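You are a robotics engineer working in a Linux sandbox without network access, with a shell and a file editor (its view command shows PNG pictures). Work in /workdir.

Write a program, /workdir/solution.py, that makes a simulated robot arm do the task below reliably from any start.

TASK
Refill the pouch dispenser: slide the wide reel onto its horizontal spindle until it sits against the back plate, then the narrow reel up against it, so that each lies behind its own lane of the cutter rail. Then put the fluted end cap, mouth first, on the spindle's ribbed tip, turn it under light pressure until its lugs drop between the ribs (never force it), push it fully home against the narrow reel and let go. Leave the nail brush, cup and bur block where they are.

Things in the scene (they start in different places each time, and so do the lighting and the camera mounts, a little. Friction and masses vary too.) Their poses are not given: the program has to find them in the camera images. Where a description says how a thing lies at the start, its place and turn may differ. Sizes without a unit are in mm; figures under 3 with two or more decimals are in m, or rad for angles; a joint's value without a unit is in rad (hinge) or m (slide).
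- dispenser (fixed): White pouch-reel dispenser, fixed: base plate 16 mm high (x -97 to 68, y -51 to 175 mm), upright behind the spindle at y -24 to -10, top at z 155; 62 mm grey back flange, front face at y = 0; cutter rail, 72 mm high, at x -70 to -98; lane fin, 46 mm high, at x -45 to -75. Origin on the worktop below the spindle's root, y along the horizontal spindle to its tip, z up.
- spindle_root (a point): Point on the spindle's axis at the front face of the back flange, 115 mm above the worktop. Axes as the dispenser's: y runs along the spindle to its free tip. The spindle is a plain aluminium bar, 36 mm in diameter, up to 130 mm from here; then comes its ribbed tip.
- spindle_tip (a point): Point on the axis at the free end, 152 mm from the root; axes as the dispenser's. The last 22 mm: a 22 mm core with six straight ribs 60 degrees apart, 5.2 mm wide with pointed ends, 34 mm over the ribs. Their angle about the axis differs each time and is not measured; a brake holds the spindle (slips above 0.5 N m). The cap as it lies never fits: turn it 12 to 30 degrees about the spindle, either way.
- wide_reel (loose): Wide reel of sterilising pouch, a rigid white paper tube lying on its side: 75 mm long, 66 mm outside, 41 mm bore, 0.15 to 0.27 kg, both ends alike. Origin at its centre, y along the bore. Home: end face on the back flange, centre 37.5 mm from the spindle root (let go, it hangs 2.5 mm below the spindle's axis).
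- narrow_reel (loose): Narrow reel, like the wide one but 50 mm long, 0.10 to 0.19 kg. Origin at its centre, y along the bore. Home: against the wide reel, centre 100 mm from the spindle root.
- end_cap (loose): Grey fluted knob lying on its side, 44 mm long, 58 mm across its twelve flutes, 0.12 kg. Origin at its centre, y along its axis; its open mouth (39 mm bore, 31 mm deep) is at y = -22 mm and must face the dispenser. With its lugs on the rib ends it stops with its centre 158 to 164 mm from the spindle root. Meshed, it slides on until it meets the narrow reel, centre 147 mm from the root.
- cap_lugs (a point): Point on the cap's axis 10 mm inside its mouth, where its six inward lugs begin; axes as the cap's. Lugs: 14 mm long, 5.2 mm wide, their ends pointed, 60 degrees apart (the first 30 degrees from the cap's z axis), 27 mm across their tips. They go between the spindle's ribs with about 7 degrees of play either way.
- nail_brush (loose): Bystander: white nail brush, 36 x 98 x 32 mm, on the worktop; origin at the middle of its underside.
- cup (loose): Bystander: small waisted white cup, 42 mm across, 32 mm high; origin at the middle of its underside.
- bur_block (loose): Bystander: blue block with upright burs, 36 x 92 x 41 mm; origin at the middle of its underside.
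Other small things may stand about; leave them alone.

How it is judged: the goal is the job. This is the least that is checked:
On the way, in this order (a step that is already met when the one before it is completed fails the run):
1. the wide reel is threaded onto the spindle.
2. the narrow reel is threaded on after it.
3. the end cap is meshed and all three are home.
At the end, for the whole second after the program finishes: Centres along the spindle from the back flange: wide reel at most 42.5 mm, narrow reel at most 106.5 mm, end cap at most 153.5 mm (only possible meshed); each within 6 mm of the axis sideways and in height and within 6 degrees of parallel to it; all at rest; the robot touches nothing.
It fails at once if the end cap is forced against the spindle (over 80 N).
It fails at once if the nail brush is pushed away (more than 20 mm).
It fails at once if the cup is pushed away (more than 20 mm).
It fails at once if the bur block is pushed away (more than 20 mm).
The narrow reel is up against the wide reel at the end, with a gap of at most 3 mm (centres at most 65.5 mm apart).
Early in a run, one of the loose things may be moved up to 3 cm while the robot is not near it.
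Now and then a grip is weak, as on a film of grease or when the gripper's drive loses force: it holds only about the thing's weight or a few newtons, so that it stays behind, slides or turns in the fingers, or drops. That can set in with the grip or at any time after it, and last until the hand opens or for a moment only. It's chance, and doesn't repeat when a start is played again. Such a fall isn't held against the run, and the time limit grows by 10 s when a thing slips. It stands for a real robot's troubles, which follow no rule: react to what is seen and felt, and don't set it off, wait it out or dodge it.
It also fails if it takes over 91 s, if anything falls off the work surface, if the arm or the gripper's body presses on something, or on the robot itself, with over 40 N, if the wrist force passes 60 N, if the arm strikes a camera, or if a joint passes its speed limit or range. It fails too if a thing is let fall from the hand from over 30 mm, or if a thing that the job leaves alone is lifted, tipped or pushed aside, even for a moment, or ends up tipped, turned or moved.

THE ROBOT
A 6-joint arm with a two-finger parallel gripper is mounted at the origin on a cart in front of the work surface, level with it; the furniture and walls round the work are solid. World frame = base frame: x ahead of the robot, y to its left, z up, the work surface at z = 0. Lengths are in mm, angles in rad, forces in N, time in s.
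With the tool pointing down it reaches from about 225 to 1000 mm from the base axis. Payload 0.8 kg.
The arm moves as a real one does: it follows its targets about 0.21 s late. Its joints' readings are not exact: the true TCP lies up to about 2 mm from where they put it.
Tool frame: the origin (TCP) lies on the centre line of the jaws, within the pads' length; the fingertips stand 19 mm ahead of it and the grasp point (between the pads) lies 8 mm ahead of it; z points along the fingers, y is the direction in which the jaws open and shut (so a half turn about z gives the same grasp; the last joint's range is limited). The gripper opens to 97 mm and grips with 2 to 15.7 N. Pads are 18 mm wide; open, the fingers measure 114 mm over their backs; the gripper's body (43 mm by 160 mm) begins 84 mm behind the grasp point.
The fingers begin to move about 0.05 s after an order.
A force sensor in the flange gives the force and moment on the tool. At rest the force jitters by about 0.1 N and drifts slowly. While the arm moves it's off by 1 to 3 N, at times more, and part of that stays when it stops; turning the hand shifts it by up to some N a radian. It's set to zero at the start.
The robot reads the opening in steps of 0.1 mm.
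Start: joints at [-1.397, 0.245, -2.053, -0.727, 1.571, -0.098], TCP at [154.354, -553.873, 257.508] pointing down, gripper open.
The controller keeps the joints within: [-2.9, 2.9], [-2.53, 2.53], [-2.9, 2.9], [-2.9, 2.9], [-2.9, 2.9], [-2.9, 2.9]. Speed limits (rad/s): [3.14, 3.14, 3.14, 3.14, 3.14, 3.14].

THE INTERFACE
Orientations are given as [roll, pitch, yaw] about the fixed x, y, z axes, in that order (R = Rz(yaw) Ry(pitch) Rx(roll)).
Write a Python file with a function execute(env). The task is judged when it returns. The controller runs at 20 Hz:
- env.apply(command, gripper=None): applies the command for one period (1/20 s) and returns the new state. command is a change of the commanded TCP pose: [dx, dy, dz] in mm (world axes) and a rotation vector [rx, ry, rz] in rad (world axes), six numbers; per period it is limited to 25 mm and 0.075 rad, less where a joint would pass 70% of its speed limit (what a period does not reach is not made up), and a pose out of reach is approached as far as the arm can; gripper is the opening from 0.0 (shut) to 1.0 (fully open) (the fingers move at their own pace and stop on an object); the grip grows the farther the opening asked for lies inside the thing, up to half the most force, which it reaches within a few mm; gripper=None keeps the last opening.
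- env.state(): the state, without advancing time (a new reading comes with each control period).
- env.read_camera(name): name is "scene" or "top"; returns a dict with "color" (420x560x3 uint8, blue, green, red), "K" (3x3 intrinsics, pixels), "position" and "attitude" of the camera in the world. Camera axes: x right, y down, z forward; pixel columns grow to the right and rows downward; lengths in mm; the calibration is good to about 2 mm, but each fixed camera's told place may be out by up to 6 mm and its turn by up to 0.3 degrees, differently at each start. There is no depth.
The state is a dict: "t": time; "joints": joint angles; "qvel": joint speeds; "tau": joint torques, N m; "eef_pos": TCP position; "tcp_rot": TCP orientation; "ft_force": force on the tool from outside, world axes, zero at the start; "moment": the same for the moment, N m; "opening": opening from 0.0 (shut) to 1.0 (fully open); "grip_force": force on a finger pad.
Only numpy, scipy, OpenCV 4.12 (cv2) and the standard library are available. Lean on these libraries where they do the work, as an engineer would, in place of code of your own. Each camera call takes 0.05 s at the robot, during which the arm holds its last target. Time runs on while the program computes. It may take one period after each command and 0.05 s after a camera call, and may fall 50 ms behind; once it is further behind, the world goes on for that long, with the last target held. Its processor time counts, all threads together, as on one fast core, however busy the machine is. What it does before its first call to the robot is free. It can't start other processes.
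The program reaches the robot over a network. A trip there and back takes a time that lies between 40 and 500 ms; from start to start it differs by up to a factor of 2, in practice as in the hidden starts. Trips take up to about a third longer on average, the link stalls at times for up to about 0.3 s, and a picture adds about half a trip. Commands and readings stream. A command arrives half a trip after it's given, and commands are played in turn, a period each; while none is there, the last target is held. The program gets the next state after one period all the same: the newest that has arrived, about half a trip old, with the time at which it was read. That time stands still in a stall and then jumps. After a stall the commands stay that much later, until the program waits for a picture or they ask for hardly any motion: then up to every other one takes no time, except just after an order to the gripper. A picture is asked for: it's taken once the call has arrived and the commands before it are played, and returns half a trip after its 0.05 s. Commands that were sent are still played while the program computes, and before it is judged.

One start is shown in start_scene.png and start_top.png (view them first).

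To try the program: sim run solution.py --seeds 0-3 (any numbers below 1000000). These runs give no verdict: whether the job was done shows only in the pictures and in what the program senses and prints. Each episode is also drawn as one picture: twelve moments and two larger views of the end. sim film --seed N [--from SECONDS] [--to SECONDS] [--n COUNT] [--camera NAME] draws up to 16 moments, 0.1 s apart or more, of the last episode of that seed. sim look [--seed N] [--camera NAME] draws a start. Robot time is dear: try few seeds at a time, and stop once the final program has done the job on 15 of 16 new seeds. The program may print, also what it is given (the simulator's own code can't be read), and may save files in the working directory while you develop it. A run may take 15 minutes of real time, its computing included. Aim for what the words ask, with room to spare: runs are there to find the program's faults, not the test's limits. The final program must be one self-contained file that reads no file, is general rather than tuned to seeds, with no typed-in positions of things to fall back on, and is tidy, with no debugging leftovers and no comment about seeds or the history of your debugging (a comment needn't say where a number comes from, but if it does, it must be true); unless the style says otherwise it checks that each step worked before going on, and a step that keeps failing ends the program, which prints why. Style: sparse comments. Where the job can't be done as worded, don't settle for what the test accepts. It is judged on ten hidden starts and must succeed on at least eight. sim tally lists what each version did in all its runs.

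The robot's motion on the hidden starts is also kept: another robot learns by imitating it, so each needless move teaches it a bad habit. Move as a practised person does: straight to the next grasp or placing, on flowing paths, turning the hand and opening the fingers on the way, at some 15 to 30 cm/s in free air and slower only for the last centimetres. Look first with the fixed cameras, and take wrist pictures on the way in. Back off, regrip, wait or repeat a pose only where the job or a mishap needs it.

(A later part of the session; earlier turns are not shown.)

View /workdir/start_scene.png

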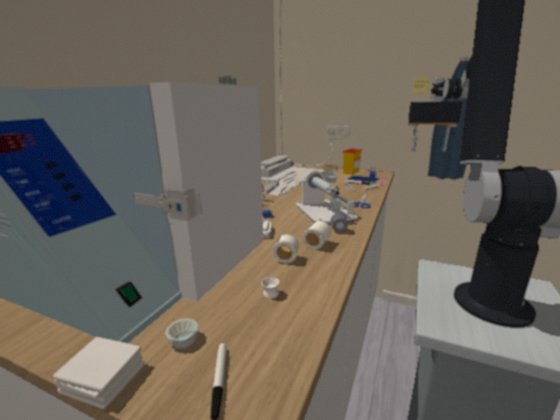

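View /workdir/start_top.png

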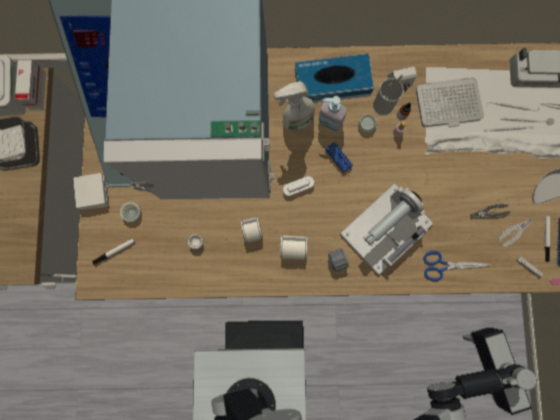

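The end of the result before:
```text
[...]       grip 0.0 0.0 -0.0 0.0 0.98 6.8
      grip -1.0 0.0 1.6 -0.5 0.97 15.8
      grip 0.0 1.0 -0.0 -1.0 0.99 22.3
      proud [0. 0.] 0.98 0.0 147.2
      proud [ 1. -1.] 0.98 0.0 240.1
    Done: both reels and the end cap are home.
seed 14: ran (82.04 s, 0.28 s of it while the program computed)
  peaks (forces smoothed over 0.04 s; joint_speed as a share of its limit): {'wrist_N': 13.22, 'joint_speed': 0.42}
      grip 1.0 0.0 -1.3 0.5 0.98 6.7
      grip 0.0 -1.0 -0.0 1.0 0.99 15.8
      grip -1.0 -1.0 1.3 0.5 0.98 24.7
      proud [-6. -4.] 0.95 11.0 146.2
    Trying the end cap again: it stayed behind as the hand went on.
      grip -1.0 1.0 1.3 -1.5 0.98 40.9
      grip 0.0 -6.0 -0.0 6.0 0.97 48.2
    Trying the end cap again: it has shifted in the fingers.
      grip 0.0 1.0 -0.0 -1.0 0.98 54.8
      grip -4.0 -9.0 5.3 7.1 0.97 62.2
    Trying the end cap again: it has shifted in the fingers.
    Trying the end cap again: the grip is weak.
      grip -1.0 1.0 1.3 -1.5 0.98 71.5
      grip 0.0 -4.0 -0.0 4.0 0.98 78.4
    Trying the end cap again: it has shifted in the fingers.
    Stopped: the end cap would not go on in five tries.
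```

```bash
cd /workdir && cat pl.py; python3 pl.py 14 24 50 3
```

```bash
cd /workdir && cat tm.py; python3 tm.py 14 5
```

```text
from solution import *
import pickle,sys
np.set_printoptions(precision=1,suppress=True,linewidth=200)
log,pics=pickle.load(open(f'data/run{sys.argv[1]}.pkl','rb')); t0,t1,k=map(float,sys.argv[2:5])
for i,(tag,p,s,g,D) in enumerate(log):
    R=turn(D[2])
    if i%k==0 and t0<s['t']<t1: print(tag,'%.2f'%s['t'],local(p,D),local(s['eef_pos'],D),'%.1f'%(np.degrees(s['tcp_rot'][0])%360-180),s['ft_force']@R,'%.2f %.1f %.1f'%(s['moment'][2],s['opening']*97,s['grip_force']))
ims=[]
for n,name,p,s,D,_,_ in pics[1:]:
    c=Camera(p).project(s['eef_pos']+[0,0,30]).astype(int); h=80 if name=='top' else 50
    im=cv2.resize(cv2.getRectSubPix(p['color'],(2*h,2*h),tuple(map(float,c))),(400,400),interpolation=2); cv2.putText(im,'%s %.1f'%(n,s['t']),(5,20),0,.6,(0,0,255),2); ims.append(im)
ims+=[ims[0]*0]*(-len(ims)%5)
cv2.imwrite('/tmp/a.png',np.vstack([np.hstack(ims[i:i+5]) for i in range(0,len(ims),5)]))
carry 24.10 [  0.7 188.1 113. ] [ 59.2 245.5 121.6] 0.0 [ 0.6 -0.7 -1.9] 0.01 58.2 7.8
carry 24.25 [ -0. 184. 112.] [ 30.9 219.4 119.3] -0.0 [ 0.9  0.1 -1.1] 0.01 58.2 7.8
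carry 24.41 [ -0. 184. 112.] [ 12.1 197.4 116.2] -0.0 [ 0.2 -0.3 -0.1] 0.00 58.2 7.8
turn_on 24.81 [ -0.1 182.  112. ] [  0.7 184.7 112.3] -0.1 [ 0.4  0.3 -1.4] 0.02 58.2 7.8
turn_on 24.96 [ -0.2 179.  112. ] [  0.3 184.2 112.1] -0.0 [ 0.8  0.4 -1.2] -0.00 58.2 7.8
turn_on 25.12 [ -0.3 176.  112. ] [ -2.6 182.2 112. ] -1.1 [ 0.7  0.4 -1.6] 0.01 58.2 7.8
turn_on 25.27 [ -0.4 173.  112. ] [ -2.6 179.6 112. ] -2.9 [ 1.1  0.2 -1.9] -0.00 58.2 7.8
turn_on 25.38 [ -0.5 170.  112.1] [ -1.7 177.6 111.9] -4.6 [-0.9  0.  -2.5] 0.00 58.2 7.8
turn_on 25.58 [ -0.7 167.  112.1] [ -0.5 173.9 111.9] -7.4 [-0.3  0.4 -1.8] 0.01 58.2 7.8
turn_on 25.73 [ -0.7 165.5 112.1] [ -0.4 172.1 111.9] -9.0 [ 0.1  1.  -1.1] 0.03 58.2 7.8
turn_on 25.88 [ -0.7 164.6 112.1] [ -0.6 169.8 112. ] -10.7 [ 0.4  0.1 -1.1] 0.00 58.2 7.8
turn_on 26.02 [ -0.7 163.8 112.1] [ -0.4 167.1 112. ] -12.5 [-0.2 -0.4 -1. ] 0.00 58.2 7.8
turn_on 26.18 [ -0.8 163.  112.1] [ -0.5 165.6 112. ] -13.5 [ 0.5  0.1 -1.3] 0.01 58.2 7.8
turn_on 26.32 [ -0.8 162.1 112.1] [ -0.7 164.7 112.1] -13.9 [ 0.6 -0.4 -1.6] -0.01 58.2 7.8
turn_on 26.48 [ -0.8 161.3 112.1] [ -0.8 163.8 112.1] -14.2 [-0.3 -0.4 -1.4] 0.00 58.2 7.8
turn_on 26.62 [ -0.8 160.5 112.1] [ -0.8 163.  112.1] -14.5 [ 0.8 -0.2 -1.1] 0.00 58.2 7.8
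turn_on 26.77 [ -0.8 159.7 112.1] [ -0.8 162.1 112.1] -14.8 [ 0.  -0.1 -1. ] -0.00 58.2 7.8
turn_on 26.94 [ -0.8 158.8 112.1] [ -0.8 161.2 112.1] -15.1 [-0.8  0.7 -1.6] 0.03 58.2 7.8
turn_on 27.08 [ -0.8 158.  112.1] [ -0.8 160.8 111.9] -15.3 [-0.3  1.5 -0.6] -0.07 58.2 7.8
turn_on 27.23 [ -0.9 157.6 112.1] [ -0.8 160.5 111.7] -15.6 [-0.4  4.   0.6] -0.20 58.2 7.8
turn_on 27.35 [ -1.  157.7 112.2] [ -0.9 160.2 111.5] -15.8 [0.2 5.6 1.5] -0.27 58.2 7.8
turn_on 27.52 [ -1.1 157.9 112.2] [ -0.8 159.9 111.1] -16.6 [ 1.2  2.  -5. ] -0.08 58.2 7.9
turn_on 27.69 [ -1.2 157.8 112. ] [ -0.9 159.6 110.6] -18.2 [ 0.6  5.  -3.9] -0.25 58.2 7.9
turn_on 27.82 [ -1.3 157.9 111.6] [ -1.4 159.3 110.8] -19.8 [-2.1  5.1 -5.8] -0.24 58.2 7.9
turn_on 27.99 [ -1.4 158.1 111. ] [ -1.7 158.9 111.1] -21.8 [-2.1  4.9 -6.8] -0.33 58.2 7.9
turn_on 28.13 [ -1.5 158.2 110.2] [ -1.7 158.5 111.3] -23.5 [-2.5  4.8 -5.7] -0.38 58.4 7.9
turn_on 28.27 [ -1.6 157.8 109.9] [ -1.8 158.  111.4] -25.2 [-2.   4.6 -3.2] -0.43 58.5 8.0
turn_on 28.44 [ -1.8 157.9 109.9] [ -1.9 157.6 111.3] -27.1 [-2.7  5.3 -2.4] -0.50 58.5 8.0
turn_on 28.58 [ -2.  158.1 110. ] [ -2.  157.2 111.1] -28.3 [-2.6  6.1 -0.3] -0.61 58.6 8.0
turn_on 28.73 [ -2.2 158.2 110. ] [ -2.1 157.  111. ] -29.4 [-2.2  5.4 -1.3] -0.57 58.6 8.0
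turn_on 28.83 [ -2.4 158.4 110.1] [ -2.1 156.9 111. ] -30.4 [-2.2  4.2 -1.7] -0.51 58.6 8.0
turn_on 28.83 [ -2.6 158.5 110.1] [ -2.1 156.9 111. ] -30.4 [-2.2  4.2 -1.7] -0.51 58.6 8.0
turn_on 29.18 [ -2.8 158.3 110.2] [ -2.1 157.1 110.7] -34.2 [-0.   1.6  0.2] -0.25 58.7 7.8
turn_on 29.31 [ -2.9 158.2 110.2] [ -1.6 156.9 111.6] -35.1 [1.3 3.3 3.4] -0.43 58.7 7.8
turn_on 29.48 [ -2.9 158.  110.5] [ -1.6 157.1 111.5] -36.8 [1.7 2.7 4.9] -0.30 58.7 7.8
turn_on 29.60 [ -2.8 157.6 111. ] [ -1.9 157.1 111.2] -37.9 [2.3 2.  5.1] -0.25 58.7 7.8
turn_on 29.78 [ -2.6 157.1 111.6] [ -2.3 157.3 111. ] -39.5 [3.3 1.6 5. ] -0.17 58.7 7.8
turn_on 29.94 [ -2.3 156.7 112.2] [ -2.8 157.2 111.1] -41.1 [1.5 1.1 5.9] -0.18 58.7 7.8
turn_on 30.08 [ -2.3 156.2 112.9] [ -3.  157.  111.3] -41.8 [1.3 1.5 5. ] -0.17 58.7 7.9
turn_on 30.23 [ -2.3 155.8 113.5] [ -3.  157.  111.4] -42.2 [0.2 1.  4. ] -0.12 58.7 7.9
turn_on 30.37 [ -2.3 155.2 114. ] [ -2.9 157.1 111.5] -42.5 [-0.4  1.1  2.7] -0.07 58.7 7.9
turn_on 30.53 [ -2.3 154.4 114.3] [ -2.7 157.2 111.6] -42.7 [-0.1  0.8  0.5] -0.06 58.7 7.9
turn_on 30.68 [ -2.3 153.5 114.4] [ -2.5 156.9 112. ] -43.0 [-0.3 -0.6 -0.8] 0.00 58.6 7.8
turn_on 30.83 [ -2.3 152.7 114.4] [ -2.4 156.1 112.6] -43.1 [-0.1  0.1 -1. ] -0.01 58.6 7.8
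turn_on 30.99 [ -2.3 151.9 114.4] [ -2.3 155.3 113.1] -43.1 [0.1 0.4 0.2] -0.06 58.6 7.8
turn_on 31.12 [ -2.3 151.1 114.4] [ -2.1 154.7 113.4] -43.1 [-0.5  0.8 -0.2] -0.15 58.6 7.8
turn_on 31.28 [ -2.3 149.6 114.4] [ -1.8 153.8 113.9] -43.1 [ 0.   1.5 -1.1] -0.17 58.6 7.9
turn_on 31.43 [ -2.3 147.8 114.4] [ -1.6 153.3 114.2] -43.1 [ 0.5  2.3 -1.7] -0.29 58.6 7.9
turn_on 31.58 [ -2.3 146.4 114.3] [ -1.4 152.8 114.4] -43.1 [ 0.4  3.9 -2.4] -0.38 58.6 7.9
turn_on 31.73 [ -2.4 145.8 114.2] [ -1.1 151.5 114.3] -43.1 [ 0.5  5.2 -0.9] -0.54 58.6 7.8
turn_on 31.88 [ -2.4 145.5 114. ] [ -0.6 149.8 114.2] -43.1 [1.3 7.  0.8] -0.87 58.6 7.8
back_out 32.46 [ -2.2 148.4 113.9] [ -2.7 146.2 113.1] -44.8 [ 6.3  6.5 -1.3] -0.79 58.4 7.7
back_out 32.63 [ -1.7 157.2 113.7] [ -2.7 146.2 113.1] -44.8 [ 6.3  6.6 -1.8] -0.77 58.4 7.7
back_out 32.80 [ -1.  169.5 113.4] [ -2.5 146.2 113.2] -44.8 [ 3.   3.  -4.2] -0.36 58.4 7.8
back_out 32.92 [ -0.8 174.4 113.3] [ -2.7 148.4 113.1] -45.1 [ 1.8 -2.3 -0.8] 0.16 58.4 7.8
back_out 33.09 [ -0.6 176.8 113.3] [ -2.5 164.1 112.1] -44.5 [-0.4  0.2 -1.8] -0.03 58.4 7.8
back_out 33.24 [ -0.5 179.3 113.2] [  1.7 171.9 112.2] -39.3 [-0.1 -0.1 -1.3] -0.01 58.4 7.8
back_out 33.38 [ -0.4 181.7 113.1] [  2.2 175.4 111.9] -32.2 [-0.8  0.4 -0.7] -0.01 58.4 7.8
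back_out 33.54 [ -0.3 183.4 113.1] [  2.1 178.6 111.6] -22.1 [-0.7  0.4 -1.4] -0.00 58.4 7.8
back_out 33.69 [ -0.2 184.  113.1] [  1.9 181.1 111.5] -12.9 [-0.1  0.3  0.1] -0.02 58.4 7.8
back_out 33.84 [ -0.2 184.  113.1] [  1.6 182.8 111.8] -5.7 [-0.6 -0.4 -1.8] -0.01 58.4 7.8
back_out 33.98 [ -0.2 184.  113.1] [  1.4 183.6 112.2] -2.2 [-0.4 -0.2 -1.2] 0.00 58.4 7.8
set_down 34.12 [  5.7 188.6 113.1] [  1.3 183.9 112.6] -0.7 [ 0.2 -0.3 -1.2] -0.01 58.4 7.8
set_down 34.29 [ 23.6 202.4 113.1] [  0.8 184.1 112.9] -0.2 [ 0.   0.1 -1.7] -0.01 58.4 7.8
set_down 34.44 [ 48.3 221.5 113.1] [  2.3 187.1 113.1] -0.1 [-0.1 -1.  -0.8] -0.00 58.4 7.8
set_down 34.58 [ 68.1 236.7 106.6] [ 13.4 195.9 113. ] -0.0 [-0.5 -0.8 -1.6] -0.02 58.4 7.8
set_down 34.74 [ 68.1 236.7  78.2] [ 31.8 209.  113.1] -0.0 [ 0.1 -1.7 -0.3] -0.01 58.4 7.8
set_down 34.88 [ 68.1 236.7  60.2] [ 51.7 223.5 112.5] 0.0 [ 1.3  1.  -1.5] 0.02 58.4 7.8
set_down 35.05 [ 68.1 236.7  48.9] [ 65.7 231.9  99.9] 0.2 [ 1.   1.3 -1.7] -0.01 58.4 7.8
set_down 35.18 [ 68.1 236.7  38.8] [ 68.2 234.5  80.7] 0.1 [ 0.7 -0.9 -1.8] -0.00 58.4 7.8
set_down 35.34 [ 68.1 236.7  30.3] [ 68.8 235.3  63.4] 0.1 [ 0.6 -0.2 -1.7] -0.01 58.4 7.8
set_down 35.48 [ 68.1 236.7  26.3] [ 68.7 235.8  50.4] 0.1 [ 0.6 -0.6 -1.4] -0.01 58.4 7.8
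set_down 35.61 [ 68.1 236.7  26. ] [ 68.5 236.7  40.2] 0.0 [-0.  -0.1 -0.8] -0.02 58.4 7.8
set_down 35.77 [ 68.1 236.7  26. ] [ 68.2 237.8  30.5] -0.0 [ 0.2  0.2 -1.2] -0.01 58.4 7.8
recover 35.94 [ 68.1 236.7  26. ] [ 68.4 237.2  27.8] 0.1 [ 1.2 -2.8  4.3] -0.03 58.2 7.8
recover 36.09 [ 68.1 236.7  26. ] [ 68.2 237.8  26.5] 0.0 [ 0.2 -0.5  0.4] 0.01 60.6 0.0
look_closely 36.25 [ 68.1 236.8  35.4] [ 68.1 238.3  25.4] -0.0 [ 0.3 -0.2  0.1] -0.00 80.4 0.0
look_closely 36.39 [ 68.1 239.   63.4] [ 68.1 238.3  25.4] -0.0 [0.7 0.1 0.5] 0.00 83.8 0.0
look_closely 36.53 [ 68.1 252.5  99.8] [ 67.7 239.8  27.4] -0.1 [ 0.8  0.  -0.8] -0.02 84.0 0.0
look_closely 36.68 [ 68.1 289.5 107.7] [ 68.2 238.1  48.9] -0.1 [ 1.5  0.1 -2.3] -0.01 84.0 0.0
look_closely 36.84 [ 68.1 317.5 105.4] [ 68.4 243.7  83.9] 0.1 [ 0.5 -0.1  0.5] -0.01 84.0 0.0
look_closely 36.97 [ 68.1 326.7 104. ] [ 68.7 264.8 101.1] 0.1 [-0.4  0.9  1.6] -0.01 84.0 0.0
pick 37.65 [ 68.1 325.7 104. ] [ 68.2 325.9 103.9] 0.0 [-0.4  0.  -0.5] -0.02 84.0 0.0
pick 37.81 [ 68.1 310.4 104.6] [ 68.2 326.4 104. ] 0.0 [ 0.  -0.1 -0.6] -0.01 84.0 0.0
pick 37.95 [ 68.1 277.4 104.1] [ 68.2 326.4 104. ] 0.0 [ 0.6 -0.8  0.3] -0.01 84.0 0.0
pick 38.10 [ 68.1 241.5  92.2] [ 69.6 316.3 105.8] 0.0 [0.4 0.1 0.3] -0.01 84.0 0.0
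pick 38.25 [ 68.1 241.   62.4] [ 70.6 287.3 106.6] 0.1 [ 0.9 -0.4  0.5] 0.01 84.0 0.0
pick 38.40 [ 68.1 241.   43. ] [ 71.  256.8  97.5] 0.1 [ 0.1 -0.3  0.2] 0.01 84.0 0.0
pick 38.54 [ 68.1 241.   30.3] [ 70.6 245.9  75.7] 0.1 [ 1.3  0.2 -0.5] -0.01 84.0 0.0
pick 38.71 [ 68.1 241.   26. ] [ 70.4 243.2  52.1] 0.0 [ 1.1 -1.5  0.8] -0.00 84.0 0.0
pick 38.85 [ 68.1 241.   26. ] [ 70.2 242.5  38.1] 0.0 [0.7 0.3 0.3] -0.01 84.0 0.0
pick 39.00 [ 68.1 241.   26. ] [ 69.2 241.8  29.8] 0.0 [-0.9 -0.7 -0.5] -0.01 84.0 0.0
pick 39.15 [ 68.1 241.   26. ] [ 68.6 241.2  27.4] 0.0 [ 0.2 -0.1 -0.1] -0.00 83.8 0.0
pick 39.30 [ 68.1 241.   26. ] [ 68.3 240.9  26.7] 0.0 [ 0.6 -0.4  0.4] -0.01 66.7 0.0
carry 39.45 [ 68.1 241.   34.9] [ 68.2 240.8  26.5] 0.0 [0.2 1.6 3.5] -0.01 58.2 7.8
carry 39.59 [ 68.1 241.   61.6] [ 68.2 240.8  26.5] 0.0 [0.5 1.7 4.4] -0.02 58.2 7.8
carry 39.75 [ 68.1 241.   99.8] [ 67.8 242.4  28.9] -0.1 [ 0.6 -0.8 -2.1] -0.01 58.2 7.8
carry 39.90 [ 46.4 232.4 124.4] [ 68.  241.5  50.1] -0.1 [ 1.  -0.4 -2. ] 0.01 58.2 7.8
carry 40.05 [ 13.1 214.9 120.4] [ 66.9 241.7  82.5] -0.1 [ 0.4  0.9 -1.5] -0.02 58.2 7.8
carry 40.20 [  0.8 192.6 114.3] [ 52.6 234.2 110.7] -0.0 [-0.5  0.1 -0.6] -0.03 58.2 7.8
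carry 40.34 [ -0. 184. 112.] [ 27.5 221.3 117.5] -0.0 [-0.4  1.4 -1.8] -0.01 58.2 7.8
carry 40.51 [ -0. 184. 112.] [  7.7 199.3 117.7] 0.0 [-0.4  0.1 -1.2] -0.00 58.2 7.8
turn_on 40.92 [ -0.  183.  111.4] [  0.3 184.7 112.2] -0.0 [ 1.2  0.2 -1.1] -0.01 58.2 7.8
turn_on 41.05 [ -0.2 180.  111.4] [  0.2 184.3 112.1] -0.0 [ 1.   0.4 -1. ] -0.00 58.2 7.8
turn_on 41.22 [ -0.3 177.  111.4] [ -2.4 182.7 111.7] -0.9 [ 0.5 -0.4 -2.1] -0.00 58.2 7.8
turn_on 41.36 [ -0.5 174.  111.4] [ -2.9 180.2 111.4] -2.5 [ 0.5  0.3 -2.1] 0.01 58.2 7.8
turn_on 41.52 [ -0.6 171.  111.4] [ -1.7 177.4 111.3] -4.7 [ 0.4  0.3 -2.1] 0.03 58.2 7.8
turn_on 41.66 [ -0.8 168.  111.5] [ -0.9 174.8 111.3] -6.8 [-0.1 -0.6 -2.2] -0.03 58.2 7.8
turn_on 41.82 [ -0.9 165.7 111.5] [ -0.6 171.8 111.3] -9.2 [ 0.7 -0.1 -1.1] 0.01 58.2 7.8
turn_on 41.96 [ -0.9 164.9 111.5] [ -0.6 169.1 111.4] -11.2 [ 0.  -0.2 -1.8] -0.01 58.2 7.8
turn_on 42.11 [ -0.9 164.1 111.5] [ -0.5 166.7 111.4] -12.8 [ 0.1  0.5 -1.6] 0.00 58.2 7.8
turn_on 42.27 [ -0.9 163.2 111.5] [ -0.7 165.4 111.4] -13.6 [-0.5  0.1 -0.8] 0.00 58.2 7.8
turn_on 42.40 [ -0.9 162.4 111.5] [ -0.9 164.5 111.5] -14.0 [ 0.5 -0.  -1.2] 0.01 58.2 7.8
turn_on 42.57 [ -0.9 161.6 111.5] [ -0.9 163.7 111.4] -14.3 [ 0.3  0.4 -1.2] -0.05 58.2 7.8
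turn_on 42.72 [ -1.  161.1 111.5] [ -1.  163.4 111.2] -14.6 [0.2 3.3 0.9] -0.12 58.2 7.8
turn_on 42.86 [ -1.2 161.1 111.6] [ -1.1 163.1 111. ] -15.0 [-0.3  4.8  1.5] -0.22 58.2 7.8
turn_on 43.02 [ -1.3 161.2 111.6] [ -0.9 162.7 110.6] -16.3 [-0.1  2.7 -3.3] -0.12 58.2 7.9
turn_on 43.16 [ -1.4 161.1 111.5] [ -1.  162.6 110.2] -17.8 [ 0.3  4.5 -3.4] -0.22 58.2 7.9
turn_on 43.31 [ -1.5 161.1 111.2] [ -1.8 162.4 110.4] -19.7 [-1.6  4.6 -4.6] -0.25 58.2 7.9
turn_on 43.47 [ -1.6 161.2 110.7] [ -2.1 162.2 110.6] -21.5 [-2.2  4.9 -3.1] -0.38 58.2 7.9
turn_on 43.62 [ -1.8 161.4 110.3] [ -2.1 161.8 110.8] -23.3 [-2.2  4.8 -3.1] -0.41 58.2 7.9
turn_on 43.77 [ -2.1 161.5 110. ] [ -2.3 161.3 110.8] -25.1 [-2.7  4.5 -2.7] -0.42 58.2 7.9
turn_on 43.92 [ -2.4 161.6 109.7] [ -2.4 161.  110.7] -26.9 [-2.8  3.4 -2.5] -0.42 58.4 7.9
turn_on 44.06 [ -2.7 161.6 109.6] [ -2.6 160.9 110.6] -28.6 [-3.9  3.8 -1.6] -0.36 58.4 7.9
turn_on 44.23 [ -3.1 161.7 109.6] [ -2.1 160.7 110.9] -30.6 [-0.8  5.1  2.7] -0.53 58.4 7.8
turn_on 44.36 [ -3.2 161.8 109.7] [ -1.9 160.6 110.9] -32.2 [-0.7  5.4  2.9] -0.53 58.4 7.8
turn_on 44.52 [ -3.3 162.  109.9] [ -2.2 160.7 110.7] -34.1 [-1.1  4.   2.2] -0.41 58.4 7.8
turn_on 44.66 [ -3.3 161.8 110. ] [ -2.5 160.8 110.5] -35.7 [-0.1  1.9  1.4] -0.27 58.4 7.8
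turn_on 44.68 [ -3.4 161.3 110.2] [ -2.5 160.8 110.4] -36.0 [-0.4  1.7  1.3] -0.25 58.4 7.8
turn_on 44.95 [ -3.5 160.6 110.3] [ -2.9 160.8 110.6] -39.1 [0.4 1.2 2.5] -0.03 58.4 7.8
turn_on 45.12 [ -3.5 159.8 110.3] [ -3.3 160.7 110.8] -40.5 [0.9 0.5 3.5] 0.01 58.4 7.8
turn_on 45.26 [ -3.5 159.  110.3] [ -3.3 160.7 110.7] -41.8 [0.4 0.7 3.2] 0.01 58.4 7.8
turn_on 45.42 [ -3.5 158.2 110.3] [ -3.3 160.3 110.5] -42.6 [0.5 0.2 4.3] -0.04 58.4 7.8
turn_on 45.58 [ -3.5 157.3 110.3] [ -3.5 159.9 110.3] -43.0 [-0.   0.9  4.5] -0.18 58.4 7.8
turn_on 45.72 [ -3.6 156.8 110.4] [ -3.6 159.5 110.1] -43.3 [0.2 2.7 5.3] -0.40 58.4 7.8
turn_on 45.87 [ -3.7 156.8 110.5] [ -3.7 159.2 109.9] -43.6 [0.4 5.2 6.7] -0.66 58.4 7.8
turn_on 46.01 [ -3.8 157.  110.6] [ -3.9 158.9 109.8] -44.3 [0.7 5.6 6.4] -0.73 58.4 7.8
turn_on 46.15 [ -3.8 157.1 110.7] [ -4.  158.5 109.8] -45.6 [0.4 5.  6.5] -0.68 58.4 7.8
back_out 46.33 [ -3.8 157.5 110.7] [ -4.  158.  109.8] -47.6 [-0.3  4.2  3.6] -0.54 58.4 7.8
back_out 46.43 [ -3.3 162.5 110.5] [ -4.  157.8 109.9] -48.8 [-0.9  3.3  2.9] -0.45 58.4 7.8
back_out 46.61 [ -2.2 173.2 109.9] [ -3.8 157.3 110.1] -50.9 [0.2 1.7 0.6] -0.20 58.4 7.8
back_out 46.77 [ -1.7 177.1 109.7] [ -3.4 157.9 110.4] -51.8 [-1.  -0.5 -0.9] -0.01 58.4 7.8
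back_out 46.91 [ -1.6 178.6 109.6] [ -2.  160.1 109.7] -52.0 [ 0.2 -0.9 -0.8] 0.07 58.4 7.8
back_out 47.06 [ -1.4 180.1 109.5] [ -1.3 168.8 108.9] -50.8 [-5.9 -4.1  1. ] 0.51 58.4 7.9
back_out 47.23 [ -1.3 181.6 109.5] [  1.6 176.7 106.6] -43.1 [-0.3  0.4 -0.5] -0.05 58.4 7.8
back_out 47.36 [ -1.1 183.  109.4] [  2.1 179.8 105.6] -35.2 [-1.4  0.5 -0.3] 0.01 58.4 7.8
back_out 47.51 [ -1.  183.8 109.3] [  2.3 181.5 105.4] -25.7 [ 0.2 -0.2 -0.7] 0.01 58.4 7.8
back_out 47.65 [ -1.  184.  109.3] [  2.5 182.9 105.2] -16.6 [-0.  -0.6 -0.8] -0.00 58.4 7.8
back_out 47.79 [ -1.  184.  109.3] [  2.3 184.  105.4] -8.6 [-0.8 -0.3 -1.3] -0.02 58.4 7.8
set_down 48.21 [ -0.4 184.5 109.3] [  1.  184.4 107.9] -0.4 [ 0.2 -0.7 -1.6] -0.02 58.4 7.8
set_down 48.36 [  9.  192.3 109.3] [ -0.1 184.1 108.8] -0.1 [-0.1 -0.5 -1.8] -0.02 58.4 7.8
set_down 48.49 [ 29.3 209.  109.3] [ -0.2 184.7 109.2] -0.0 [ 0.2 -0.5 -1.6] -0.02 58.4 7.8
set_down 48.66 [ 53.3 228.7 109.3] [  3.6 189.5 109.3] -0.0 [-0.7 -1.  -1.6] -0.01 58.4 7.8
set_down 48.82 [ 64.5 238.   92.9] [ 21.6 203.5 109.3] 0.0 [-0.8  0.  -0.1] -0.00 58.4 7.8
set_down 48.97 [ 64.5 238.   69.3] [ 44.5 221.4 109.2] 0.0 [-0.1 -1.3  0.1] 0.00 58.4 7.8
set_down 49.12 [ 64.5 238.   54.6] [ 59.7 231.4 103. ] 0.2 [ 1.4  0.2 -0.8] -0.00 58.4 7.8
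set_down 49.27 [ 64.5 238.   44.5] [ 64.  235.2  82.9] 0.2 [ 1.3 -0.5 -1. ] -0.01 58.4 7.8
set_down 49.40 [ 64.5 238.   34.7] [ 64.8 236.4  67.4] 0.1 [ 1.4 -0.1 -1.7] 0.01 58.4 7.8
set_down 49.55 [ 64.5 238.   27.7] [ 64.9 236.8  53.4] 0.1 [ 0.2 -0.8 -1.6] -0.02 58.4 7.8
set_down 49.72 [ 64.5 238.   25.4] [ 64.6 238.   39.7] 0.0 [ 0.5 -0.3 -0.9] -0.00 58.4 7.8
set_down 49.86 [ 64.5 238.   25.4] [ 64.4 238.9  31.1] 0.0 [ 0.1 -1.2 -2. ] -0.02 58.4 7.8
```

```text
from solution import *
import pickle,sys
np.set_printoptions(precision=1,suppress=True,linewidth=200)
A=[];B=[]
for sd in (0,2,3,6,12,14):
    log,pics=pickle.load(open(f'data/run{sd}.pkl','rb'))
    for i in range(1,len(log)):
        if log[i][0] in('turn_on','slide'):
            s,s0=log[i][2],log[i-3][2]; z=Rotation.from_euler('xyz',s['tcp_rot']).apply([0,0,1]); df=s['ft_force']-s0['ft_force']
            if np.linalg.norm(df)>3: A.append(np.cross(z,df));B.append(s['moment']-s0['moment'])
A=np.array(A).ravel();B=np.array(B).ravel();print('L',A@B/(A@A))
W,H=640,330; ims=[]
for sd in sys.argv[1:]:
    log,pics=pickle.load(open(f'data/run{sd}.pkl','rb')); segs=[];prev=''
    for l in log:
        if l[0]=='turn_on':
            if prev!='turn_on': segs.append([])
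            segs[-1].append(l)
        prev=l[0]
    for seg in segs:
        rows=[]
        for n,p,s,g,D in seg:
            R=Rotation.from_euler('xyz',s['tcp_rot']); F=s['ft_force']; M=s['moment']-np.cross(R.apply([0,0,.175]),F)
            rows.append(np.r_[local(s['eef_pos'],D)[1],np.degrees(s['tcp_rot'][0])%360-180,F@turn(D[2]),R.inv().apply(M)])
        r=np.array(rows); r[:,2:]-=r[12:20,2:].mean(0); r[:,2:]=cv2.blur(r[:,2:],(1,5)); r=r[14:]
        im=np.full((H,W,3),255,'u1'); x=np.arange(len(r))*W/130
        for k in range(-5,8): cv2.line(im,(0,190-25*k),(W,190-25*k),(225,225,225) if k else (120,120,120))
        for y,c in (((r[:,0]-156)/2,(0,0,0)),(r[:,1]/10,(160,160,160)),(r[:,3],(0,0,255)),(r[:,2],(255,200,0)),(r[:,4],(0,200,255)),(r[:,5]*20,(0,160,0)),(r[:,6]*20,(255,0,255))):
            cv2.polylines(im,[np.c_[x,190-25*y].astype('i4')],False,c,2 if c[0]!=255 or c[2] else 1,cv2.LINE_AA)
        cv2.putText(im,sd,(5,20),0,.7,(0,0,0),2); ims.append(im)
ims+=[ims[0]*0]*(-len(ims)%3)
cv2.imwrite('/tmp/a.png',np.vstack([np.hstack(ims[i:i+3]) for i in range(0,len(ims),3)]))
L 0.16640497663971765
```

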